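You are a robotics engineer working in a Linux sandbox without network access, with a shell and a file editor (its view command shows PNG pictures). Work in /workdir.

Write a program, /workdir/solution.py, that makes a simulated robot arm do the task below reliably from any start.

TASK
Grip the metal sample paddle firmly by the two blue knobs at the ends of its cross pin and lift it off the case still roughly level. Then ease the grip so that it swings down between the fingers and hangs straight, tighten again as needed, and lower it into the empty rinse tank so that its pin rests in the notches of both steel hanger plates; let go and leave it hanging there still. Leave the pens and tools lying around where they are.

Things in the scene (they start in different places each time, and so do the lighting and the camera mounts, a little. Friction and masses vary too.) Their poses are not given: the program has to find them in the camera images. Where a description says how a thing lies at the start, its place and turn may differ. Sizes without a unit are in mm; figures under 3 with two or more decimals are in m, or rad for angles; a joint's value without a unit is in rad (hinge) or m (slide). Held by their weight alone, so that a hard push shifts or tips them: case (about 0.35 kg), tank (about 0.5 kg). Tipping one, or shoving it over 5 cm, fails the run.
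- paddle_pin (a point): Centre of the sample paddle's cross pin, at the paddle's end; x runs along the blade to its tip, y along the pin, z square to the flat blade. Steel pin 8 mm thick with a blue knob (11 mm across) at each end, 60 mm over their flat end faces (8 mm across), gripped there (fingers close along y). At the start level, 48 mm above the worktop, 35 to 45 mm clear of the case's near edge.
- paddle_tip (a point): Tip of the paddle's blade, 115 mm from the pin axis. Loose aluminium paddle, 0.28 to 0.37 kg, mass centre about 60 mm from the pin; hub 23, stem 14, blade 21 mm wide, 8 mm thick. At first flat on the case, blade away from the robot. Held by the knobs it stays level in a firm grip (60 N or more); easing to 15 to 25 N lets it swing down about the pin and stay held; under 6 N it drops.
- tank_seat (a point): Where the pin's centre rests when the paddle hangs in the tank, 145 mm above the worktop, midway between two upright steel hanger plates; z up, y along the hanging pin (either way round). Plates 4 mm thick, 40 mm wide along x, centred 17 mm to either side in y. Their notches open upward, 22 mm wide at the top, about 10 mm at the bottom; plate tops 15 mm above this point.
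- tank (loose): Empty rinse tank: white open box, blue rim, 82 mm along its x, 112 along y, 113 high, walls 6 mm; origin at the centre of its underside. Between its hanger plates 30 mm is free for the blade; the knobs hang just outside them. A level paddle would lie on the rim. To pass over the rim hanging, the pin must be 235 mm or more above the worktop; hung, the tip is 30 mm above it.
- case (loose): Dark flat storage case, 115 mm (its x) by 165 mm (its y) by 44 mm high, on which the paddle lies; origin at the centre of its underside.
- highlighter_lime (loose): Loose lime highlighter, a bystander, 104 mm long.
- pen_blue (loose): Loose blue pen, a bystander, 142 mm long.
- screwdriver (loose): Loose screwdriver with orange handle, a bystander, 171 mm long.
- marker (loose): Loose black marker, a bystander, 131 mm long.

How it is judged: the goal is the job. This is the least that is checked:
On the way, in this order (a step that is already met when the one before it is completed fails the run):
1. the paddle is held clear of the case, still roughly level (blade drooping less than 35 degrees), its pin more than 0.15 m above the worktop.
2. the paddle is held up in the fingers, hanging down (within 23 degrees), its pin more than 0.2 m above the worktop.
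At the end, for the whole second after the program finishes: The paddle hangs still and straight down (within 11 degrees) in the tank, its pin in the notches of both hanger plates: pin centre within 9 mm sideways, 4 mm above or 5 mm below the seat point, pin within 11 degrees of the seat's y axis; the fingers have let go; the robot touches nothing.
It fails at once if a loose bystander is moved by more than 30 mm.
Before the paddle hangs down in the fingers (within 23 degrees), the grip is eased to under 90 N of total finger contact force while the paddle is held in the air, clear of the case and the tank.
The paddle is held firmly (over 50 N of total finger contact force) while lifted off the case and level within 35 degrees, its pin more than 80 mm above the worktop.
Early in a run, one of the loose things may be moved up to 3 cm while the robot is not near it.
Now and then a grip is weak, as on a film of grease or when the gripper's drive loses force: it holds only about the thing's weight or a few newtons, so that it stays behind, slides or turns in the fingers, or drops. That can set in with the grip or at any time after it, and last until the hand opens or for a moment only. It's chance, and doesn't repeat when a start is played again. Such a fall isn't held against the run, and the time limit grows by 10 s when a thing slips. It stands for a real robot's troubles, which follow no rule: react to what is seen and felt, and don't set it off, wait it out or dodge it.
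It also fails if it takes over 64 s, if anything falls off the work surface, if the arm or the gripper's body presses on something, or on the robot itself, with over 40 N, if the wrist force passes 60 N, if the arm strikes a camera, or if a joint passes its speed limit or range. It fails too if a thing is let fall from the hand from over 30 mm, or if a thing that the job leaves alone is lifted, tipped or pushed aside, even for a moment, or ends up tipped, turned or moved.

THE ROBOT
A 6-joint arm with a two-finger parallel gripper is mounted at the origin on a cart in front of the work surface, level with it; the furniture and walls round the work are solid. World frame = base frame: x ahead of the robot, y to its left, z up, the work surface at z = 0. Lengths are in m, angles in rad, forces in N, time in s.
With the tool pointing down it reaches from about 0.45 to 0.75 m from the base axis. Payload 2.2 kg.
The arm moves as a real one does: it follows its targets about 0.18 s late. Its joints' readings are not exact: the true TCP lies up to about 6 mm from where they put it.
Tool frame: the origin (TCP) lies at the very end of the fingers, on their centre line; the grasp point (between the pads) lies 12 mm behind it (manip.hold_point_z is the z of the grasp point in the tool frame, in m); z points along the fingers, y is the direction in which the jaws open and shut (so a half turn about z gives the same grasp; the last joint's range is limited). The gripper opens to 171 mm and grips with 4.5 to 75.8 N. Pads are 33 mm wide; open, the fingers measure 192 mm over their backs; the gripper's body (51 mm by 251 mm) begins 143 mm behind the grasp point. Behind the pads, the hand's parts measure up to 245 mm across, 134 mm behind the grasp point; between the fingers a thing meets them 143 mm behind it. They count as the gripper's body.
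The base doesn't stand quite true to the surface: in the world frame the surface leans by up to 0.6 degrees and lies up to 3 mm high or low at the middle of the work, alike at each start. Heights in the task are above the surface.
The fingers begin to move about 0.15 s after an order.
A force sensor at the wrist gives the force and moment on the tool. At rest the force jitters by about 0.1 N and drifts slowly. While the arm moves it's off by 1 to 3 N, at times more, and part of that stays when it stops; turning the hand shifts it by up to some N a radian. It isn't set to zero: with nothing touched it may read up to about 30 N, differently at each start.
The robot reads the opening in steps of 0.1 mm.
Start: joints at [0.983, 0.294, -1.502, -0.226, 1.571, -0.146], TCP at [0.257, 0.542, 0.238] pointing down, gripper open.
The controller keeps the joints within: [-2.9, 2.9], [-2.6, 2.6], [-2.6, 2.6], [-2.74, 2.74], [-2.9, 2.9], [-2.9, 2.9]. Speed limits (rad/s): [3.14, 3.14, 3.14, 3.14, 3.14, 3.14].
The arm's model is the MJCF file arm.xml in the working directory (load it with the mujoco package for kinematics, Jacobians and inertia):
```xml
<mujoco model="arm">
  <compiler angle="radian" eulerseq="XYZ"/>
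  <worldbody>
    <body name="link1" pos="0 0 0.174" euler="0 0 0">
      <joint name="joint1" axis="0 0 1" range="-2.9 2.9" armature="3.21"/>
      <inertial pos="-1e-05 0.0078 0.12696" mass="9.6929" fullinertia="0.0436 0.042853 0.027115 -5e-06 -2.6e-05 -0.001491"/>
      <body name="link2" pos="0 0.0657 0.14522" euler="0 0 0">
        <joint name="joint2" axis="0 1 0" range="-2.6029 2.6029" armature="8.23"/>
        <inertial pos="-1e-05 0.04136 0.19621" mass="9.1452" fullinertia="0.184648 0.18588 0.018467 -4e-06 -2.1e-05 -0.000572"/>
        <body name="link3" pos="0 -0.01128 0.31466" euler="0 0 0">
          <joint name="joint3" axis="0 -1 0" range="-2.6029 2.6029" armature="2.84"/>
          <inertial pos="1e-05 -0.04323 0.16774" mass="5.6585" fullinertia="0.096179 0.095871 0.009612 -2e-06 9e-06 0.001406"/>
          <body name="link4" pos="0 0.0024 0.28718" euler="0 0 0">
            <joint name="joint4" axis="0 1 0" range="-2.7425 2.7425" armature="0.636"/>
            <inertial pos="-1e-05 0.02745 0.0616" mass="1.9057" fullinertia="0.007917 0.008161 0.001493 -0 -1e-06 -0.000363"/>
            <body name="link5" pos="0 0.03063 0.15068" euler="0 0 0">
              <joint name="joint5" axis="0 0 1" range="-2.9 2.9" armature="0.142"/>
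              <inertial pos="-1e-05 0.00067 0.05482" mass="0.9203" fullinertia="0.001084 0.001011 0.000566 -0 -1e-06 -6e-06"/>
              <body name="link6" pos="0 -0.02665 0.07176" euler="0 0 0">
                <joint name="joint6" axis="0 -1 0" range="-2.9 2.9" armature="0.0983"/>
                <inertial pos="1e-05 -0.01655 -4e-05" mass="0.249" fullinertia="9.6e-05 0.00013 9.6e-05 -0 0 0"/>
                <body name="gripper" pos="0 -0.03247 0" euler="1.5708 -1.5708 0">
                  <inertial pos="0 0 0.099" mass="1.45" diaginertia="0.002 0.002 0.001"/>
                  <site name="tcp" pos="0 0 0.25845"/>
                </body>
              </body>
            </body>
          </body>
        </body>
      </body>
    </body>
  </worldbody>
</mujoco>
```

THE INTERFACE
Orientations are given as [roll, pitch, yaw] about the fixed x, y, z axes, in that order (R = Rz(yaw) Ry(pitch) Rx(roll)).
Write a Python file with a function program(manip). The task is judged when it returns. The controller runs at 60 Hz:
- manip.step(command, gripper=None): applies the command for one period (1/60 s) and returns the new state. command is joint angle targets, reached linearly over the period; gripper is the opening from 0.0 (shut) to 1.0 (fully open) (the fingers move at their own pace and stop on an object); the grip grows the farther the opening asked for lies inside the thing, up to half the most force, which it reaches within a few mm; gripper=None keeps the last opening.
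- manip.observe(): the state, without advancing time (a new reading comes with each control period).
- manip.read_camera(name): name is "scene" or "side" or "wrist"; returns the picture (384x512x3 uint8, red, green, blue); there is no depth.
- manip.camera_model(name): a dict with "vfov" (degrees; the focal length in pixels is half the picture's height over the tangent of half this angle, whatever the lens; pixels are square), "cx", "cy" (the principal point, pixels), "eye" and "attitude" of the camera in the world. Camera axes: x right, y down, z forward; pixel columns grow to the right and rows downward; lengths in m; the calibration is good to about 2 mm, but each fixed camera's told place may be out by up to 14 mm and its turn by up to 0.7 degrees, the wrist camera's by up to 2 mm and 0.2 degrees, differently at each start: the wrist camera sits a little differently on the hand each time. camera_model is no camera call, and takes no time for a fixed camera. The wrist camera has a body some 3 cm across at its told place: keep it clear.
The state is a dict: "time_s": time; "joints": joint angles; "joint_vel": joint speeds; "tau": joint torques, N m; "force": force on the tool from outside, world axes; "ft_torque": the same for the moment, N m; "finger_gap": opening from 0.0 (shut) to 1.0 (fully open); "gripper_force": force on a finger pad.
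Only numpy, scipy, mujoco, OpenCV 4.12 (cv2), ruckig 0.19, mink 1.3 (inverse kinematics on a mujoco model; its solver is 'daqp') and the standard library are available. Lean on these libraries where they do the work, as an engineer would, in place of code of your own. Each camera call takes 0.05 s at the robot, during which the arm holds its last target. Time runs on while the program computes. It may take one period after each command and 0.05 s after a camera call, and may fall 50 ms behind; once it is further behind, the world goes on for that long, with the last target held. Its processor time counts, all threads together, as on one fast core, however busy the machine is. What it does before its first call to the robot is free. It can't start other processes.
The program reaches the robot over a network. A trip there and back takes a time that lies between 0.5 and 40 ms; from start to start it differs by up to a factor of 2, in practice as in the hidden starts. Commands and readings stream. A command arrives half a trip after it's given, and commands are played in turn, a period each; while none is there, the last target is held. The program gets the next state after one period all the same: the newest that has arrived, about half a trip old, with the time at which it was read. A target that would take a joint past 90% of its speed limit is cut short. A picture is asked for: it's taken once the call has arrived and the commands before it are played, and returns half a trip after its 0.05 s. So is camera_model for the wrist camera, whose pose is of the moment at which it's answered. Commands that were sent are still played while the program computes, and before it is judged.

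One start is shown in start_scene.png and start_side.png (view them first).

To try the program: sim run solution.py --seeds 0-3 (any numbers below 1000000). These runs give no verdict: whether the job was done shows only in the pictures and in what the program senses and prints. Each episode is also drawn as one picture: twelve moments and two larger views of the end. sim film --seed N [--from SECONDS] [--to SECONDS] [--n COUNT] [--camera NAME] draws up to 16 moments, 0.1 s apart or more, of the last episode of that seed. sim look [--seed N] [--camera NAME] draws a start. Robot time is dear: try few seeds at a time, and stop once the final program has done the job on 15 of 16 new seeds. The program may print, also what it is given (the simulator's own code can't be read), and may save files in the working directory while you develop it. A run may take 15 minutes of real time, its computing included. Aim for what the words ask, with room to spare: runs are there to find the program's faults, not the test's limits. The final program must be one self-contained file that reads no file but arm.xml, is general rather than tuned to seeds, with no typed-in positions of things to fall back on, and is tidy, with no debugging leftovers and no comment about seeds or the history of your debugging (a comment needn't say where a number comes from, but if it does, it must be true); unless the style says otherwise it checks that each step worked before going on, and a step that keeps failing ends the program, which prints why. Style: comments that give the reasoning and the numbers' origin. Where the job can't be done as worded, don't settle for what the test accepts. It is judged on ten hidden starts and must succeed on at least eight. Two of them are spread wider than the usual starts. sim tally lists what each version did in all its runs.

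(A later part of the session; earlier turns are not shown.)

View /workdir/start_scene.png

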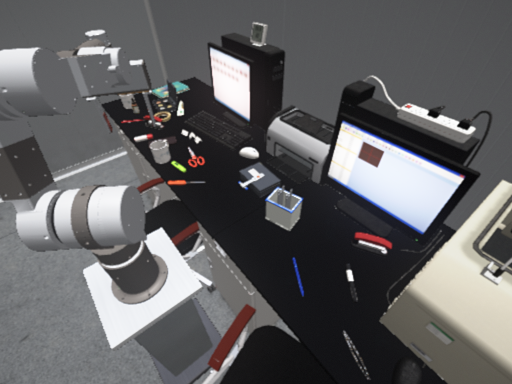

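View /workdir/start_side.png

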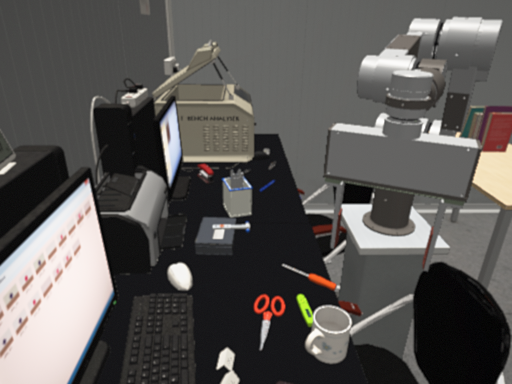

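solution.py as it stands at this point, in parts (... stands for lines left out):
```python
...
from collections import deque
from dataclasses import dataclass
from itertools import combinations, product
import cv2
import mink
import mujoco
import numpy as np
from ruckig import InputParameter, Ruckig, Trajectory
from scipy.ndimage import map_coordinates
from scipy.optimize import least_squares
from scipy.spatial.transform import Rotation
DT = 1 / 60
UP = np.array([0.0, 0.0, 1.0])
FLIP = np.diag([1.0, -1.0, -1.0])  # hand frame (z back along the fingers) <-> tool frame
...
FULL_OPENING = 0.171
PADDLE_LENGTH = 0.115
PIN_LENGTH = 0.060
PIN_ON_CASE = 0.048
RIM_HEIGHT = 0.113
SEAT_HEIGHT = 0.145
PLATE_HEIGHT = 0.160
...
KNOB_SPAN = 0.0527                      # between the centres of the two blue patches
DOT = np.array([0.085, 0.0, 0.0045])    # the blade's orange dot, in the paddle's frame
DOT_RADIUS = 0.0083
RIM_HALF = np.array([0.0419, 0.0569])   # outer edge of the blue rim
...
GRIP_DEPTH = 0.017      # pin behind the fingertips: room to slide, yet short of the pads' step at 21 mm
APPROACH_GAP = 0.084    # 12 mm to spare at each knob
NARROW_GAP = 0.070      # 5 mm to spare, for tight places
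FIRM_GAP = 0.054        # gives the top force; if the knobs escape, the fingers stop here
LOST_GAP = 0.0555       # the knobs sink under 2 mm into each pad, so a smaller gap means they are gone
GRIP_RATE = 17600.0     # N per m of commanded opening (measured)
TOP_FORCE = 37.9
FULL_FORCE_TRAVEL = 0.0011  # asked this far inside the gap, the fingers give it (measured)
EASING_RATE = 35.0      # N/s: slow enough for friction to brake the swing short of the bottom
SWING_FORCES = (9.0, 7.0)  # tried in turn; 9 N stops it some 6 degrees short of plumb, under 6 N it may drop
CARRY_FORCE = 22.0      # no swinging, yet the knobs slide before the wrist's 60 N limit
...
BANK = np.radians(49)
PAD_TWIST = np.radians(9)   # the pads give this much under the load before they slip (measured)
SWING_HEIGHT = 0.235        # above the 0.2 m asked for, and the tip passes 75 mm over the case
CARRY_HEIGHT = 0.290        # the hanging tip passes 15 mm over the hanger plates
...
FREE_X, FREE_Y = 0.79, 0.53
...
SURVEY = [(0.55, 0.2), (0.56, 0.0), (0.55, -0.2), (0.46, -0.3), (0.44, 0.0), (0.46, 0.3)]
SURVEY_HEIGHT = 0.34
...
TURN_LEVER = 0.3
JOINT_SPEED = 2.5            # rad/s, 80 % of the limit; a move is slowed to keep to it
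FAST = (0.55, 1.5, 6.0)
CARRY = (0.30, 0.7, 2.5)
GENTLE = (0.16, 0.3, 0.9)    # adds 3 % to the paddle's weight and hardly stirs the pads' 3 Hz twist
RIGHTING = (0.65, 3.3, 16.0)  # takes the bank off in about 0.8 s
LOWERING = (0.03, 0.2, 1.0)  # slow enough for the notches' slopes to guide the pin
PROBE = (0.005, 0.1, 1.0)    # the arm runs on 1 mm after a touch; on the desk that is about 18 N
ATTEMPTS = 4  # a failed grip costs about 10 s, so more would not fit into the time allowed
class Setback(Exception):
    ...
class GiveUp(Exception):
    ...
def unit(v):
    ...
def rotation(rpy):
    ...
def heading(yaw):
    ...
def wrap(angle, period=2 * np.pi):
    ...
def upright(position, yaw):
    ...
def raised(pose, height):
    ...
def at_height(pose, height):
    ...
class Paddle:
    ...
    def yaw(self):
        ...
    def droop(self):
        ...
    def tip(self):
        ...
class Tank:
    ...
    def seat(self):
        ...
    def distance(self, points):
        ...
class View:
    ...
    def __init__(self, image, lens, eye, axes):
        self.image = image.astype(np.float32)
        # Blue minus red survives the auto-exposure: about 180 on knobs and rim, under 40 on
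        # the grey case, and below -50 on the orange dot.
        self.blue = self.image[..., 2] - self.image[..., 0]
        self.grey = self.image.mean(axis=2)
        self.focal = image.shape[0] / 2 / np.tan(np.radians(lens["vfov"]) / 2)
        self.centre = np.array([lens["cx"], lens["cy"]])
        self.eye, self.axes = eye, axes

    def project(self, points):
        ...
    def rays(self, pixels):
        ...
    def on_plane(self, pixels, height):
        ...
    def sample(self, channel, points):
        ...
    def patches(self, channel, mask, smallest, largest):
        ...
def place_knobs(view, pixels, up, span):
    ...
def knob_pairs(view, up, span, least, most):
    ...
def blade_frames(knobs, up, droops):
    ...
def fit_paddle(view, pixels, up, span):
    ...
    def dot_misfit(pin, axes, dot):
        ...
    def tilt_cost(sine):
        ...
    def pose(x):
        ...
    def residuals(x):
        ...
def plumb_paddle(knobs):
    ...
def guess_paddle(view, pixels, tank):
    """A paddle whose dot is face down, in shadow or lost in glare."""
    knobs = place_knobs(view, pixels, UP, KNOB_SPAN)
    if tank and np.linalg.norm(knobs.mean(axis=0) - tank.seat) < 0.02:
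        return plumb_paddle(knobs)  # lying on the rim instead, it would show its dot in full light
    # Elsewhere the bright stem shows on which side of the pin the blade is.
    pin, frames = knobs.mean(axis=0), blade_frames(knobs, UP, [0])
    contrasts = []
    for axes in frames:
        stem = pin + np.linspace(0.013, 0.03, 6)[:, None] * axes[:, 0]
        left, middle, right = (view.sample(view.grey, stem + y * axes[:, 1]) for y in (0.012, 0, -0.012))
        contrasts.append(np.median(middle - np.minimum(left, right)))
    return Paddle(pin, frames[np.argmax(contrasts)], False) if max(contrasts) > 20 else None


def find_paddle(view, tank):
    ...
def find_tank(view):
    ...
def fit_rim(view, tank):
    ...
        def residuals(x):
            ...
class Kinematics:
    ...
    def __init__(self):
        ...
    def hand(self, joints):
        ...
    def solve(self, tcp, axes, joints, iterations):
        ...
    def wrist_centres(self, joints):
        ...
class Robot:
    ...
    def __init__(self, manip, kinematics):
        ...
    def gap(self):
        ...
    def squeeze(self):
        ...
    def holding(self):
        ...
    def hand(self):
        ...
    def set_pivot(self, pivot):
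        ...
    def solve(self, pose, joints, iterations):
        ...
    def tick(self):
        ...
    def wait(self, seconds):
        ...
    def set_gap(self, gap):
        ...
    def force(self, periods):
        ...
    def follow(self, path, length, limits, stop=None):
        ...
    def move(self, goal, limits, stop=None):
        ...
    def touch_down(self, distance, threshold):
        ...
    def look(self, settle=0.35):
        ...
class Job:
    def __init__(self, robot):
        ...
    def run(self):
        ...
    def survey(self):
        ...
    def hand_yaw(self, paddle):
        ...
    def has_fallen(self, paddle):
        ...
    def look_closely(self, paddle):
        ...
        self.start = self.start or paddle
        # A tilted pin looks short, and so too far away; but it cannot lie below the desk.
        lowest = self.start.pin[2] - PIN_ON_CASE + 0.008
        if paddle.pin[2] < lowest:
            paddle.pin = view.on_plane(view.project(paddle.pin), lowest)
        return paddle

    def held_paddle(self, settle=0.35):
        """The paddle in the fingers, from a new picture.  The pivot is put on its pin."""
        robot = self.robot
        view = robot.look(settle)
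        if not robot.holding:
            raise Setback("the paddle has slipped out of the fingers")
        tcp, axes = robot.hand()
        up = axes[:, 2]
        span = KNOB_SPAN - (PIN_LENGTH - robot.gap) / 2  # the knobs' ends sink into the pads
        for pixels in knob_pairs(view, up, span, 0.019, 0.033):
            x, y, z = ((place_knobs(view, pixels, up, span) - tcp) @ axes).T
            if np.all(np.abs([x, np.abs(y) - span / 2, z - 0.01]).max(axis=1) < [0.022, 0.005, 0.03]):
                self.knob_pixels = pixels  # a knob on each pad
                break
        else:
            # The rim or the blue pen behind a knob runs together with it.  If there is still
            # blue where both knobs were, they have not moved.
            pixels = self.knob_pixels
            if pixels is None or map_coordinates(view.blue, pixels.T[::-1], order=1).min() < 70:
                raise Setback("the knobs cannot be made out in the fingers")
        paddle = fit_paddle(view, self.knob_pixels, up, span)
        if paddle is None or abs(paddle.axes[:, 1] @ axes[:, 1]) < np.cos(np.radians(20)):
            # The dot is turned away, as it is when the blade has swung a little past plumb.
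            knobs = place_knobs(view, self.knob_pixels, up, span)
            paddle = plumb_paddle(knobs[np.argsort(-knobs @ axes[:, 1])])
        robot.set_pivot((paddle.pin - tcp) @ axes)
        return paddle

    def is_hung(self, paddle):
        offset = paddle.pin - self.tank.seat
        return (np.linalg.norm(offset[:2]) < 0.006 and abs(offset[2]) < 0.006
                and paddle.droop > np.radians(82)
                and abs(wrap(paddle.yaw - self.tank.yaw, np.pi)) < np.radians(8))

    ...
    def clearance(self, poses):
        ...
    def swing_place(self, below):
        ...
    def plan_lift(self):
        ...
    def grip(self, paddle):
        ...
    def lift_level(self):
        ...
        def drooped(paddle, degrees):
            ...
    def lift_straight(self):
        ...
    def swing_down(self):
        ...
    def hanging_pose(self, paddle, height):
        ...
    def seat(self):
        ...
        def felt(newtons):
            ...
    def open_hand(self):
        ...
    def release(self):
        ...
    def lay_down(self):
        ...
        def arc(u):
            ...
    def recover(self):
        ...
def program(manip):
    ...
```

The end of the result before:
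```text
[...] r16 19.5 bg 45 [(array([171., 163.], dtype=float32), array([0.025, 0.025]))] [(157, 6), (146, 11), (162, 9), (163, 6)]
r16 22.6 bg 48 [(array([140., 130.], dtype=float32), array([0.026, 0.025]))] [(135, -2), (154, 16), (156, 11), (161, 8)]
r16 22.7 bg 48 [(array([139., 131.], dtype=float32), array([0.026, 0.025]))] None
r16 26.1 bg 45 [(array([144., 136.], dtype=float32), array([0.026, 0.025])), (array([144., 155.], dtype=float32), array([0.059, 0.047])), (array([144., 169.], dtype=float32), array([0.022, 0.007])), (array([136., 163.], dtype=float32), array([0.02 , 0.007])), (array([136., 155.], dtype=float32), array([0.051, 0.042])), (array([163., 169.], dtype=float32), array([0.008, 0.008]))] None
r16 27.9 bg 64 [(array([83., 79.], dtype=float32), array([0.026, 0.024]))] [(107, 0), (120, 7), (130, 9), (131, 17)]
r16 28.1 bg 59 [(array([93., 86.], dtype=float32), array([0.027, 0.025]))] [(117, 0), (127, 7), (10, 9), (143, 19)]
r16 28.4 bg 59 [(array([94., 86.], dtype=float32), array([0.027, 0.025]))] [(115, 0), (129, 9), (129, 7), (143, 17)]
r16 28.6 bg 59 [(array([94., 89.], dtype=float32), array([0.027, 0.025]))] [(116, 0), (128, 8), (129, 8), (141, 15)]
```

```bash
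cd /workdir && cat > dev/gl2.py <<'EOF'
import sys,pickle,glob; sys.path.insert(0,'.')
from solution import *
def load(fn): return pickle.load(open(glob.glob('data/'+fn+'_*')[0],'rb'))[0]
rows=[]
def chroma(im):
    im=im.astype(np.float32)
    veil=cv2.blur(cv2.erode(im.min(axis=2),np.ones((9,9),np.uint8)),(9,9))
    return (im[...,2]-im[...,0])*np.clip(215/(255.5-veil),1,3.5),veil
for fn,i in (('r27',-1),('r27',-7),('r27',-8),('r16',-4),('r26',-1),('r27',2)):
    t,im,*_=load(fn)[i]
    c,veil=chroma(im); b=im[...,2].astype(float)-im[...,0]
    def col(x): 
        return np.dstack([np.clip(-x*3,0,255),(x>70)*160,np.clip(x,0,255)]).astype('u1')
    rows.append(np.hstack([x[100:340,130:430] for x in (im,col(b),col(c),np.dstack([veil]*3).astype('u1'))]))
im=load('r27')[-1][1]
print(im[212,236:262]); print(im[176:186,272])
cv2.imwrite('m.png',np.vstack(rows)[...,::-1])
EOF
python dev/gl2.py
```

View /workdir/m.png

```text
[[255 255 255]
 [255 255 255]
 [255 255 255]
 [255 255 255]
 [252 255 255]
 [171 240 255]
 [167 229 255]
 [163 223 255]
 [169 231 255]
 [182 247 255]
 [182 249 255]
 [186 250 255]
 [188 250 255]
 [184 249 255]
 [207 251 255]
 [251 255 255]
 [255 255 255]
 [255 255 255]
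 [255 255 255]
 [255 255 255]
 [255 255 255]
 [255 255 255]
 [255 255 255]
 [255 255 255]
 [255 255 255]
 [255 255 255]]
[[254 255 255]
 [201 208 218]
 [220 224 229]
 [218 211 212]
 [215 196 196]
 [216 196 197]
 [216 197 198]
 [251 235 227]
 [201 207 217]
 [206 213 222]]
```

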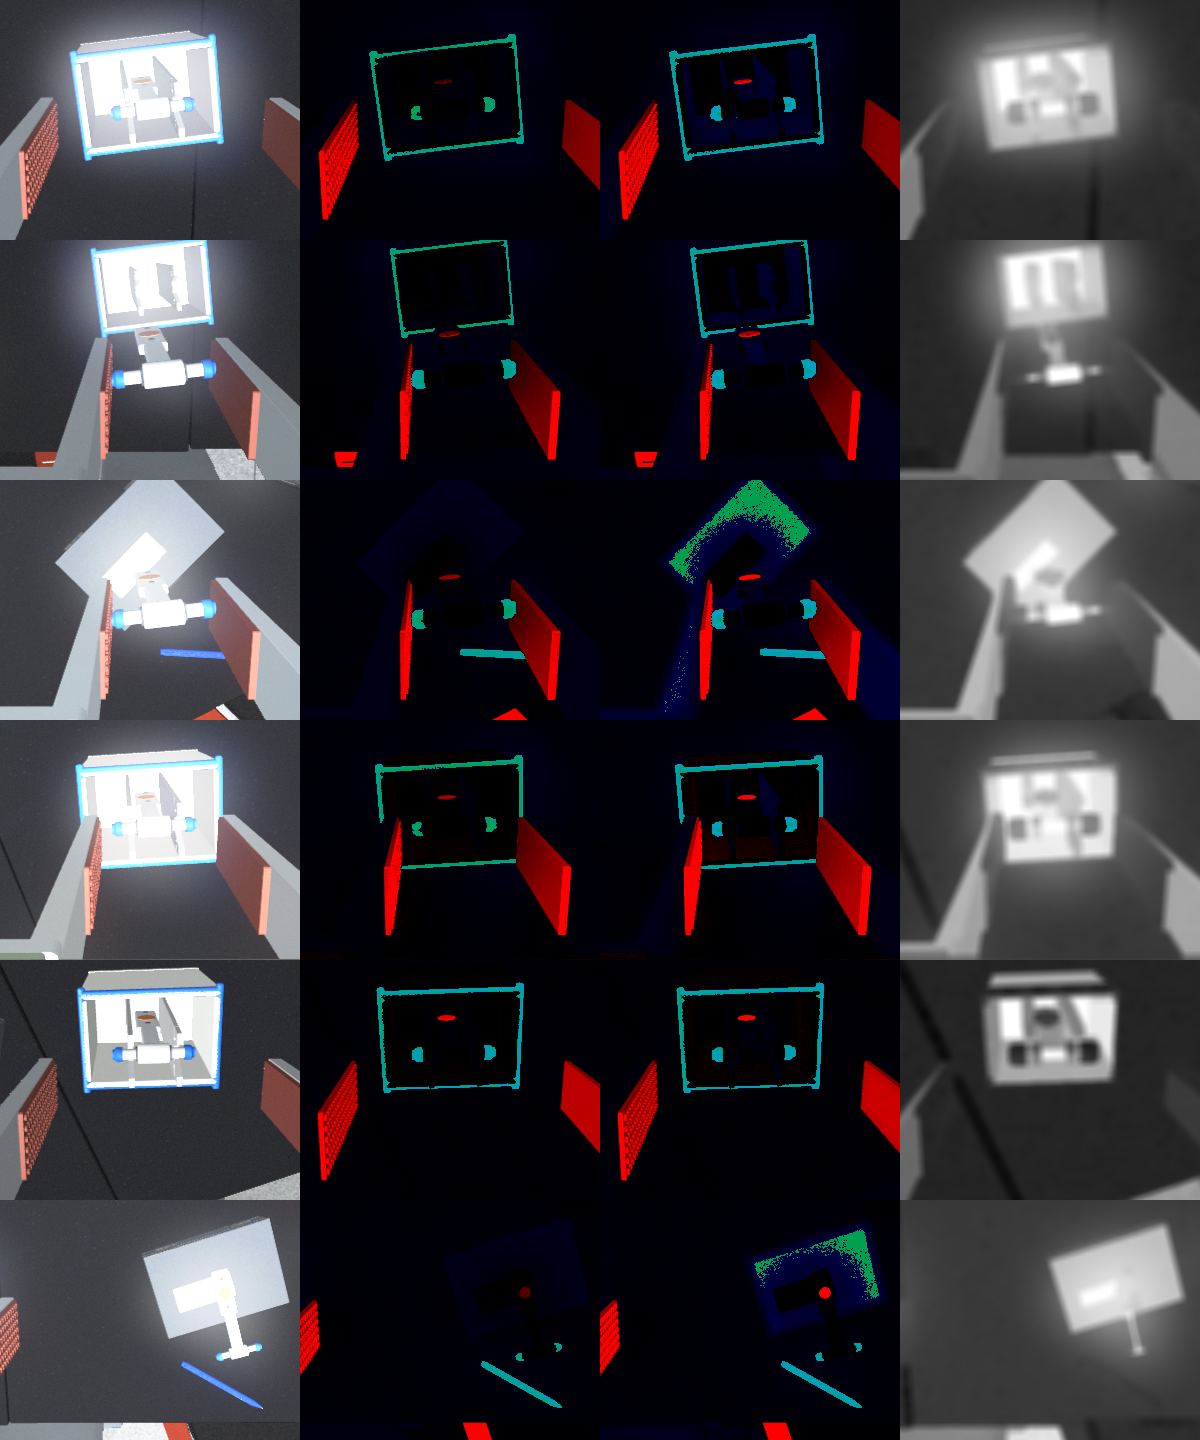

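```bash
cd /workdir && cp solution.py dev/v3.py && python - <<'EOF'
s=open('solution.py').read()
i=s.index("        # Blue minus red survives"); j=s.index("        self.grey = ")
s=s[:i]+'''        # Blue minus red is about 180 on knobs and rim, below -50 on the orange dot, and between
        # -10 and 35 on grey things.  Over the dark desk the auto-exposure can lay a white veil on
        # all that is bright, which leaves a third of that.  The darkest channel nearby measures
        # the veil, and the colour beyond grey is scaled back up.
        blue = self.image[..., 2] - self.image[..., 0]
        tint = np.clip(blue, -10, 35)
        veil = cv2.blur(cv2.erode(self.image.min(axis=2), np.ones((9, 9), np.uint8)), (9, 9))
        self.blue = tint + (blue - tint) * np.clip(215 / (256 - veil), 1, 4)
'''+s[j:]
s=s.replace("return plumb_paddle(knobs)  # lying on the rim instead, it would show its dot in full light","return plumb_paddle(knobs)  # in the notches it is free to hang")
s=s.replace("A paddle whose dot is face down, in shadow or lost in glare.","A paddle whose dot is face down or lost in glare.")
open('solution.py','w').write(s)
EOF
cat > dev/stress.py <<'EOF'
import sys,pickle,glob,importlib.util,time
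import numpy as np,cv2
def mod(p,n):
    sp=importlib.util.spec_from_file_location(n,p); m=importlib.util.module_from_spec(sp); sys.modules[n]=m; sp.loader.exec_module(m); return m
A,B=mod('dev/v3.py','a'),mod('solution.py','b')
class R: pass
def bright(im,g):
    if g==1: return im
    x=im.astype(np.float32)*g
    x+=cv2.GaussianBlur((im.min(axis=2)>250).astype(np.float32),(0,0),18)[...,None]*60*max(g-1,0)
    return np.clip(x,0,255).astype('u1')
def ev(S,ims,log,g):
    T=np.array([l[2]['time_s'] for l in log]); r=R(); j=S.Job(r); out=[]; tank=None
    for t,im,lens,eye,axes,hand in ims:
        v=S.View(bright(im,g),lens,eye,axes); st=log[np.abs(T-t).argmin()][2]
        tk=S.find_tank(v); tank=tk or tank
        if st['gripper_force']>.3:
            r.look=lambda s:v; r.holding=True; r.hand=lambda:hand; r.gap=st['finger_gap']*.171; r.set_pivot=lambda p:0
            try: p=j.held_paddle()
            except S.Setback: p=None
        else: p=S.find_paddle(v,tank)
        out.append((t,p,tk))
    return out
def code(x,ref):
    if x is None: return '-' if ref is not None else '.'
    if ref is None: return '+'
    if hasattr(x,'pin'):
        if np.linalg.norm(x.pin-ref.pin)>.004: return 'X'
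        if not x.sharp: return 'b'
        return 'o' if abs(x.droop-ref.droop)<.07 else 'D'
    return 'o' if np.linalg.norm(x.rim-ref.rim)<.002 else 'X'
for fn in sys.argv[1:]:
    ims,log=pickle.load(open(glob.glob('data/'+fn+'_*')[0],'rb')); ref=ev(A,ims,log,1)
    print(fn,' '.join('%.0f'%x[0] for x in ref))
    for g in (0.7,1,1.12,1.25,1.4):
        s=''
        for S in (A,B):
            o=ev(S,ims,log,g); s+='   P '+''.join(code(a[1],b[1]) for a,b in zip(o,ref))+' T '+''.join(code(a[2],b[2]) for a,b in zip(o,ref))
        print('  %.2f'%g,s)
EOF
python dev/stress.py r27 r16 r17 r26 r18
```

```text
r27 2 3 5 7 9 12 15 18 19 22 25 29 30 31 31 31
  0.70    P ..Xoooo-oobb---- T ooo......o-..ooo   P ..ooooo-oooobbbb T ooo......oo..ooo
  1.00    P ..oooooooooobbbb T ooo......oo..ooo   P ..oooooooooooooo T ooo......oo++ooo
  1.12    P ..Xoooo-oobb---- T ooo......oo..ooo   P ..Xoooo-oobb-bbb T ooo......oo..ooo
  1.25    P ..Xoooo-obbb---- T ooo......o-..-oo   P ..Xoooo-bbbb---- T ooo......o-..ooo
  1.40    P ..Xoooo--bbb---- T o--......--..---   P ..Xoooo--bbb---- T o--......o-..---
r16 2 3 6 7 11 14 16 17 19 20 23 23 26 28 28 28 29
  0.70    P o.ooooooooooo-ooo T .-......ooo..-ooo   P o.ooooooooooooooo T .o......ooo..oooo
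  1.00    P o.ooooooooooooooo T .o......ooo..oooo   P o.ooooooooooooooo T .o......ooo..oooo
  1.12    P o.ooooooooooooooo T .o......ooo..oooo   P o.ooooooooooooooo T .o......ooo..oooo
  1.25    P X.ooooooooooo---- T .-......ooo..-ooo   P X.ooooooooooo-ooo T .-......ooo..-ooo
  1.40    P X.ooooooooooo---- T .-......oo-..--oo   P X.ooooooooooo---- T .-......oo-..--oo
r17 2 3 5 7 11 13 15 16 19 19 22 22 26 27 27 28 28
  0.70    P .Xooooooooooooooo T o-......oooo-oooo   P .oooooooooooooooo T o-......oooo-oooo
  1.00    P .oooooooooooooooo T oo......ooooooooo   P .oooooooooooooooo T oo......ooooooooo
  1.12    P .Xooooooooooooooo T oo......ooooooooo   P .Xooooooooooooooo T oo......ooooooooo
  1.25    P .Xooooooooooooooo T oo......ooooooooo   P .Xooooooooooooooo T oo......ooooooooo
  1.40    P .Xooooooooooooooo T X-......ooooooooo   P .XDoooooooooooooo T oo......ooooooooo
r26 2 3 6 7 11 14 16 17 19 21 27 31 32 34 37 41 43 43 43 43
  0.70    P oooooooooooooooooooo T .o...........ooooooo   P oooooooooooooooooooo T .o...........ooooooo
  1.00    P oooooooooooooooooooo T .o...........ooooooo   P oooooooooooooooooooo T .o...........ooooooo
  1.12    P oooooooooooooooooooo T .o...........ooooooo   P oooooooooooooooooooo T .o...........ooooooo
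  1.25    P oooooooooboooooooooo T .o...........ooooooo   P oooooooooDoooooooooo T .o...........ooooooo
  1.40    P oooooooooboooooooooo T .o...........ooooooo   P oooooooooboooooooooo T .o...........ooooooo
r18 2 3 6 7 11 13 16 18 23 27 30 32 33 35 35 38 38 42 43 43 44 44
  0.70    P o.ooo.oooooooooooooooo T .o...........oooo.oooo   P o.ooo.oooooooooooooooo T .o...........oooo.oooo
  1.00    P o.ooo.oooooooooooooooo T .o...........oooo.oooo   P o.ooo.oooooooooooooooo T .o...........oooo.oooo
  1.12    P o.ooo.oooooooooooooooo T .o...........oooo.oooo   P o.ooo.oooooooooooooooo T .o...........oooo.oooo
  1.25    P o.ooo.oooooooooooooooo T .o...........oooo.oooo   P o.ooo.oooooooooooooooo T .o...........oooo.oooo
  1.40    P X.ooo.booooooooooooooo T .o...........oooo.oooo   P X.ooo.Xooooooooooooooo T .o...........oooo.oooo
```

```bash
cd /workdir && cat > dev/gl3.py <<'EOF'
import sys,pickle,glob; sys.path.insert(0,'.')
from solution import *
np.set_printoptions(precision=3,suppress=True,linewidth=170)
ims,log=pickle.load(open(glob.glob('data/r27_*')[0],'rb'))
rows=[]
for i in (2,6,7,8):
  row=[]
  for g in (1,1.15):
    t,im,lens,eye,axes,hand=ims[i]; im=np.clip(im*float(g),0,255).astype('u1')
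    v=View(im,lens,eye,axes)
    P=v.patches(v.blue,v.blue>70,15,500); print(t,g,[(p[0].round(1),round(p[1])) for p in P])
    x=v.blue; c=np.dstack([np.clip(-x*3,0,255),(x>70)*160,np.clip(x,0,255)]).astype('u1')
    sl=np.s_[150:290,200:380] if i!=2 else np.s_[140:280,280:460]
    row+=[cv2.resize(a[sl],None,fx=2,fy=2,interpolation=0) for a in (im,c)]
  rows.append(np.hstack(row))
cv2.imwrite('m.png',np.vstack(rows)[...,::-1])
EOF
python dev/gl3.py
```

View /workdir/m.png

```text
4.5833 1 [(array([387.9, 246.4]), 47), (array([348.9, 256.7]), 51)]
4.5833 1.15 [(array([387.9, 246.3]), 48), (array([348.8, 256.6]), 51)]
15.225 1 [(array([339.3, 231.4]), 198), (array([248.1, 234. ]), 186)]
15.225 1.15 [(array([339.3, 231.3]), 199), (array([248. , 233.9]), 192)]
18.2917 1 [(array([338.8, 227.8]), 219), (array([247.3, 238.9]), 183)]
18.2917 1.15 [(array([338.8, 227.5]), 195), (array([247.1, 238.8]), 150)]
19.4833 1 [(array([338.6, 228. ]), 226), (array([247.6, 239. ]), 212), (array([321.9, 273.2]), 472), (array([ 14.3, 324.5]), 322)]
19.4833 1.15 [(array([338.6, 227.9]), 224), (array([247.5, 238.9]), 200), (array([322. , 273.1]), 486), (array([ 14.5, 324.5]), 308)]
```

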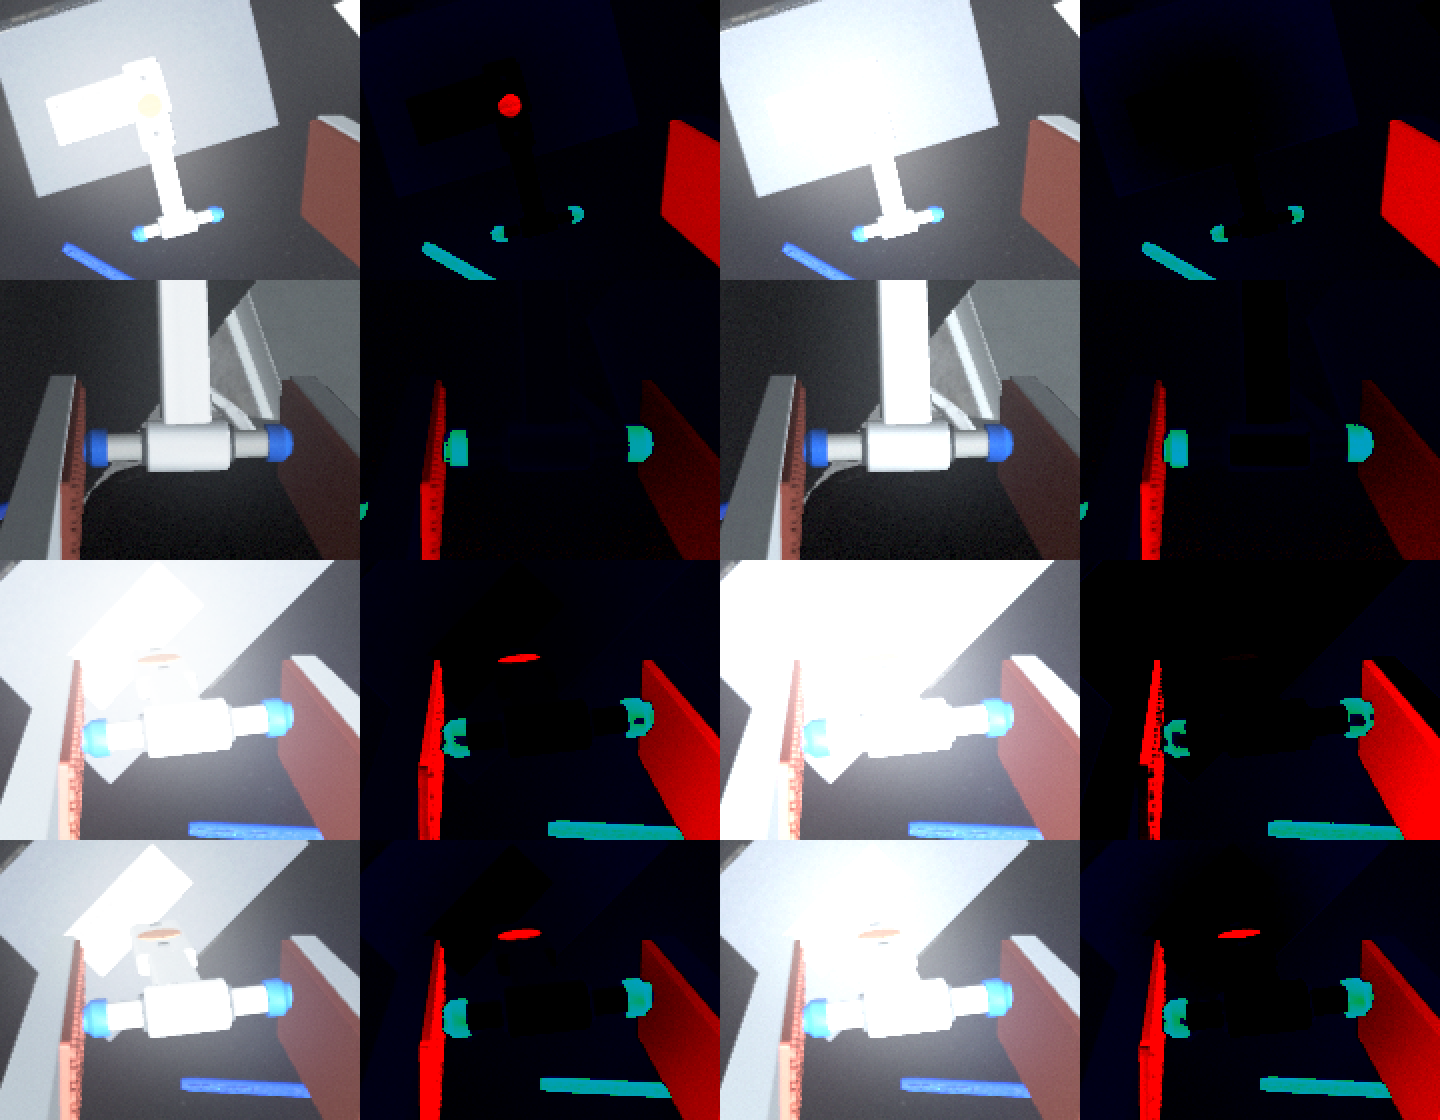

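```bash
cd /workdir && cp solution.py dev/v4.py && python - <<'EOF'
s=open('solution.py').read()
i=s.index("        # Blue minus red is about"); j=s.index("        self.grey = ")
s=s[:i]+'''        # Blue minus red is about 180 on knobs and rim, under 40 on the grey case, and below -50
        # on the orange dot.  Over the dark desk the auto-exposure can clip the blue channel;
        # green minus red, a third as large on these things, then stands in for it.
        red, green, blue = self.image.transpose(2, 0, 1)
        self.blue = np.where(blue > 245, np.maximum(blue - red, 3 * (green - red)), blue - red)
'''+s[j:]
s=s.replace("np.where(blue > 245, np.maximum(blue - red, 3 * (green - red)), blue - red)","np.maximum(blue - red, np.where(blue > 245, np.minimum(3 * (green - red), 180), -255))")
open('solution.py','w').write(s)
EOF
sed -i "s#mod('dev/v3.py','a'),mod('solution.py','b')#mod('dev/v3.py','a'),mod('solution.py','b'); C=mod('dev/v4.py','c')#; s/for S in (A,B)/for S in (C,B)/; s/(0.7,1,1.12,1.25,1.4)/(1,1.12,1.25,1.4)/" dev/stress.py && python dev/stress.py r27 r16 r17 r26 r18 r22 r24 && python dev/gl3.py
```

View /workdir/m.png

```text
r27 2 3 5 7 9 12 15 18 19 22 25 29 30 31 31 31
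  1.00    P ..oooooooooooooo T ooo......oo++ooo   P ..oooooooooobbbb T ooo......oo.+ooo
  1.12    P ..Xoooo-oobb-bbb T ooo......oo..ooo   P ..booooboobb-bbb T ooo......oo++ooo
  1.25    P ..Xoooo-bbbb---- T ooo......o-..ooo   P ..Xoooo-obbbbbbb T ooo......oo..ooo
  1.40    P ..Xoooo--bbb---- T o--......o-..---   P ..Xoooo-bbbb---- T ooo......o-..-oo
r16 2 3 6 7 11 14 16 17 19 20 23 23 26 28 28 28 29
  1.00    P o.ooooooooooooooo T .o......ooo..oooo   P o.ooooooooooooooo T .o......ooo..oooo
  1.12    P o.ooooooooooooooo T .o......ooo..oooo   P o.ooooooooooooooo T .o......ooo..oooo
  1.25    P X.ooooooooooo-ooo T .-......ooo..-ooo   P X.ooooooooooobooo T .o......ooo..oooo
  1.40    P X.ooooooooooo---- T .-......oo-..--oo   P X.ooooooooooo-b-- T .-......ooo..-ooo
r17 2 3 5 7 11 13 15 16 19 19 22 22 26 27 27 28 28
  1.00    P .oooooooooooooooo T oo......ooooooooo   P .oooooooooooooooo T oo......ooooooooo
  1.12    P .Xooooooooooooooo T oo......ooooooooo   P .Xooooooooooooooo T oo......ooooooooo
  1.25    P .Xooooooooooooooo T oo......ooooooooo   P .Xooooooooooooooo T oo......ooooooooo
  1.40    P .XDoooooooooooooo T oo......ooooooooo   P .Xooooooooooooooo T oo......ooooooooo
r26 2 3 6 7 11 14 16 17 19 21 27 31 32 34 37 41 43 43 43 43
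  1.00    P oooooooooooooooooooo T .o...........ooooooo   P oooooooooooooooooooo T .o...........ooooooo
  1.12    P oooooooooooooooooooo T .o...........ooooooo   P oooooooooooooooooooo T .o...........ooooooo
  1.25    P oooooooooDoooooooooo T .o...........ooooooo   P oooooooooboooooooooo T .o...........ooooooo
  1.40    P oooooooooboooooooooo T .o...........ooooooo   P oooooooooboooooooooo T .o...........ooooooo
r18 2 3 6 7 11 13 16 18 23 27 30 32 33 35 35 38 38 42 43 43 44 44
  1.00    P o.ooo.oooooooooooooooo T .o...........oooo.oooo   P o.ooo.oooooooooooooooo T .o...........oooo+oooo
  1.12    P o.ooo.oooooooooooooooo T .o...........oooo.oooo   P o.ooo.oooooooooooooooo T .o...........oooo+oooo
  1.25    P o.ooo.oooooooooooooooo T .o...........oooo.oooo   P o.ooo.oooooooooooooooo T .o...........oooo.oooo
  1.40    P X.ooo.Xooooooooooooooo T .o...........oooo.oooo   P X.ooo.booooooooooooooo T .o...........oooo.oooo
r22 2 3 5 7 11 13 15 17 18 20 20 23 25 26 31 32 34 35 40 40 42 44 48 49 51
  1.00    P .oooooooooo.ooooooooooo.o T oo.......oooo...o...o...o   P .oooooooooo.ooooooooooo.o T oo.......oooo...o...o...o
  1.12    P .Xooooooooo.ooooooooooo.o T oo.......oooo...o...o...o   P .Xooooooooo.ooooooooooo.o T oo.......oooo...o...o...o
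  1.25    P .Xooooooooo.ooooooooooo.o T oo.......oooo...o...o...o   P .Xooooooooo.ooooooooooo.o T oo.......oooo...o...o...o
  1.40    P .Xooooboboo.ooooooooooo.o T o-.......oooo...o...o...o   P .Xooooboboo.ooooooooooo.o T oo.......oooo...o...o...o
r24 2 3 5 7 9 11 13 16 18 22 27 32 34 36 39 41 43 45 47 47 50 50 54 56 56 56 57
  1.00    P .oooDooooooDooooooooooooooo T oo................ooooooooo   P .oooboooooobooooooooooooooo T oo................ooooooooo
  1.12    P .Xooboooooobooooooooooooooo T oo................ooooooooo   P .Xooboooooobooooooooooooooo T oo................ooooooooo
  1.25    P .Xooboooooobooooooooooooooo T oo................ooooooooo   P .Xooboooooobooooooooooooooo T oo................ooooooooo
  1.40    P .XooXDoooo-booooooooooooooo T o-................ooooooooo   P .XooXoooooobooooooooooooooo T oo................ooooooooo
4.5833 1 [(array([387.9, 246.4]), 46), (array([349.1, 256.7]), 51)]
4.5833 1.15 [(array([387.9, 246.4]), 46), (array([349. , 256.7]), 51)]
15.225 1 [(array([339.3, 231.4]), 198), (array([248.1, 234. ]), 186)]
15.225 1.15 [(array([339.3, 231.3]), 199), (array([248. , 233.9]), 192)]
18.2917 1 [(array([338.7, 228. ]), 228), (array([247.4, 239.1]), 204)]
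18.2917 1.15 [(array([338.8, 227.8]), 212), (array([247.2, 238.9]), 173)]
19.4833 1 [(array([338.6, 228. ]), 223), (array([247.8, 239.2]), 214), (array([322. , 273.2]), 473), (array([ 14.1, 324.8]), 329)]
19.4833 1.15 [(array([338.6, 228. ]), 225), (array([247.7, 239.1]), 212), (array([322. , 273.2]), 475), (array([ 14.2, 324.4]), 326)]
```

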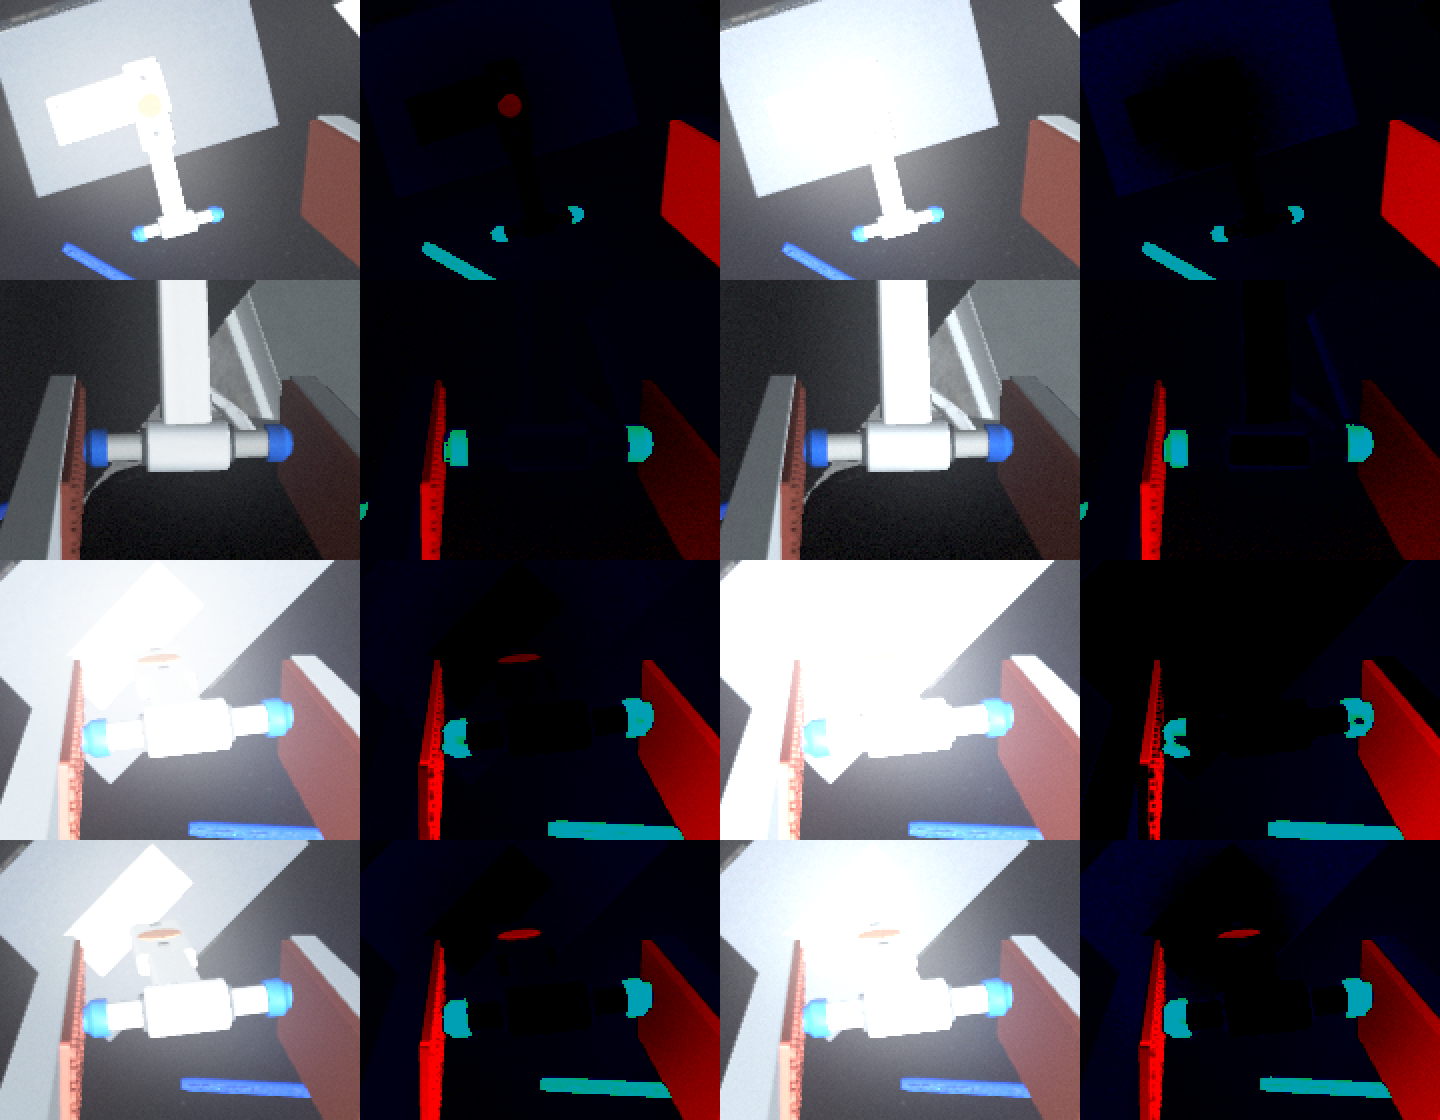

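```bash
cd /workdir && cat > dev/edit12.py <<'EOF'
s=open('solution.py').read()
def rep(a,b,n=1):
    global s
    assert s.count(a)==n,(s.count(a),a)
    s=s.replace(a,b)
def between(a,b,new):
    global s
    i=s.index(a); j=s.index(b,i)
    s=s[:i]+new+s[j:]
rep("np.maximum(blue - red, np.where(blue > 245, np.minimum(3 * (green - red), 180), -255))",
    "np.where(blue > 245, np.clip(3 * (green - red), blue - red, 180), blue - red)")
between('    def held_paddle(','    def is_hung(','''    def between_fingers(self, view):
        """The paddle as this picture shows it between the pads; None if its knobs are not there."""
        tcp, axes = self.robot.hand()
        up = axes[:, 2]
        span = KNOB_SPAN - (PIN_LENGTH - self.robot.gap) / 2  # the knobs' ends sink into the pads
        for pixels in knob_pairs(view, up, span, 0.019, 0.033):
            x, y, z = ((place_knobs(view, pixels, up, span) - tcp) @ axes).T
            if np.all(np.abs([x, np.abs(y) - span / 2, z - 0.01]).max(axis=1) < [0.022, 0.005, 0.03]):
                self.knob_pixels = pixels  # a knob on each pad
                break
        else:
            # The rim or the blue pen behind a knob runs together with it.  If there is still
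            # blue where both knobs were, they have not moved.
            pixels = self.knob_pixels
            if pixels is None or map_coordinates(view.blue, pixels.T[::-1], order=1).min() < 70:
                return None
        paddle = fit_paddle(view, pixels, up, span)
        if paddle and abs(paddle.axes[:, 1] @ axes[:, 1]) > np.cos(np.radians(20)):
            return paddle
        # The dot is turned away, as it is when the blade has swung a little past plumb.
        knobs = place_knobs(view, pixels, up, span)
        return plumb_paddle(knobs[np.argsort(-knobs @ axes[:, 1])])

    def held_paddle(self, settle=0.35):
        """The paddle in the fingers, from a new picture.  The pivot is put on its pin."""
        robot, paddle = self.robot, None
        for pause in (settle, 0.1, 0.1):  # after a change of view the first picture may be overexposed
            view = robot.look(pause)
            if not robot.holding:
                raise Setback("the paddle has slipped out of the fingers")
            paddle = self.between_fingers(view) or paddle
            if paddle and paddle.sharp:
                break
        if paddle is None:
            raise Setback("the knobs cannot be made out in the fingers")
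        tcp, axes = robot.hand()
        robot.set_pivot((paddle.pin - tcp) @ axes)
        return paddle

''')
open('solution.py','w').write(s)
EOF
python dev/edit12.py && python dev/stress.py r27 r26 | cut -c1-140 && sim run solution.py --seeds 200-203
```

```text
r27 2 3 5 7 9 12 15 18 19 22 25 29 30 31 31 31
  1.00    P ..oooooooooooooo T ooo......oo++ooo   P ..oooooooooobbbb T ooo......oo.+ooo
  1.12    P ..Xoooo-oobb-bbb T ooo......oo..ooo   P ..booooboobb-bbb T ooo......oo++ooo
  1.25    P ..Xoooo-bbbb---- T ooo......o-..ooo   P ..Xoooo-obbbbbbb T ooo......oo..ooo
  1.40    P ..Xoooo--bbb---- T o--......o-..---   P ..Xoooo-bbbb---- T ooo......o-..-oo
r26 2 3 6 7 11 14 16 17 19 21 27 31 32 34 37 41 43 43 43 43
  1.00    P oooooooooooooooooooo T .o...........ooooooo   P oooooooooooooooooooo T .o...........ooooooo
  1.12    P oooooooooooooooooooo T .o...........ooooooo   P oooooooooooooooooooo T .o...........ooooooo
  1.25    P oooooooooDoooooooooo T .o...........ooooooo   P oooooooooboooooooooo T .o...........ooooooo
  1.40    P oooooooooboooooooooo T .o...........ooooooo   P oooooooooboooooooooo T .o...........ooooooo
seed 200: ran (31.6 s)
  peaks (forces smoothed over 0.04 s; joint_speed as a share of its limit): {'wrist_N': 5.29, 'joint_speed': 0.61}
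  printed:
    lifted: pin at 0.235 m, blade drooping 0 deg
    eased to 8.8 N a pad: hanging at 84 deg
    lowered: pin -0.2 mm from the seat's height
    hung: pin [-0.   0.1 -0.9] mm from the seat, blade at 90 deg
seed 201: ran (32.48 s)
  peaks (forces smoothed over 0.04 s; joint_speed as a share of its limit): {'wrist_N': 4.64, 'joint_speed': 0.61}
  printed:
    lifted: pin at 0.235 m, blade drooping -1 deg
    eased to 7.1 N a pad: hanging at 80 deg
    lowered: pin +0.2 mm from the seat's height
    hung: pin [-0.3 -0.1 -0.6] mm from the seat, blade at 90 deg
seed 202: ran (30.45 s)
  peaks (forces smoothed over 0.04 s; joint_speed as a share of its limit): {'wrist_N': 6.76, 'joint_speed': 0.59}
  printed:
    lifted: pin at 0.235 m, blade drooping 9 deg
    eased to 9.3 N a pad: hanging at 83 deg
    lowered: pin +1.6 mm from the seat's height
    hung: pin [-0.3 -0.4 -1.1] mm from the seat, blade at 90 deg
seed 203: ran (36.52 s)
  peaks (forces smoothed over 0.04 s; joint_speed as a share of its limit): {'wrist_N': 5.2, 'joint_speed': 0.51}
  printed:
    7.5 s: the grip is weak (12 N)
    lifted: pin at 0.235 m, blade drooping 0 deg
    eased to 8.8 N a pad: hanging at 84 deg
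    lowered: pin +1.9 mm from the seat's height
    hung: pin [-0.8 -0.5 -0.4] mm from the seat, blade at 90 deg
seed 200 drawn, picture: /workdir/pics/film_44_200.png
seed 201 drawn, picture: /workdir/pics/film_44_201.png
seed 202 drawn, picture: /workdir/pics/film_44_202.png
seed 203 drawn, picture: /workdir/pics/film_44_203.png
4 run
```

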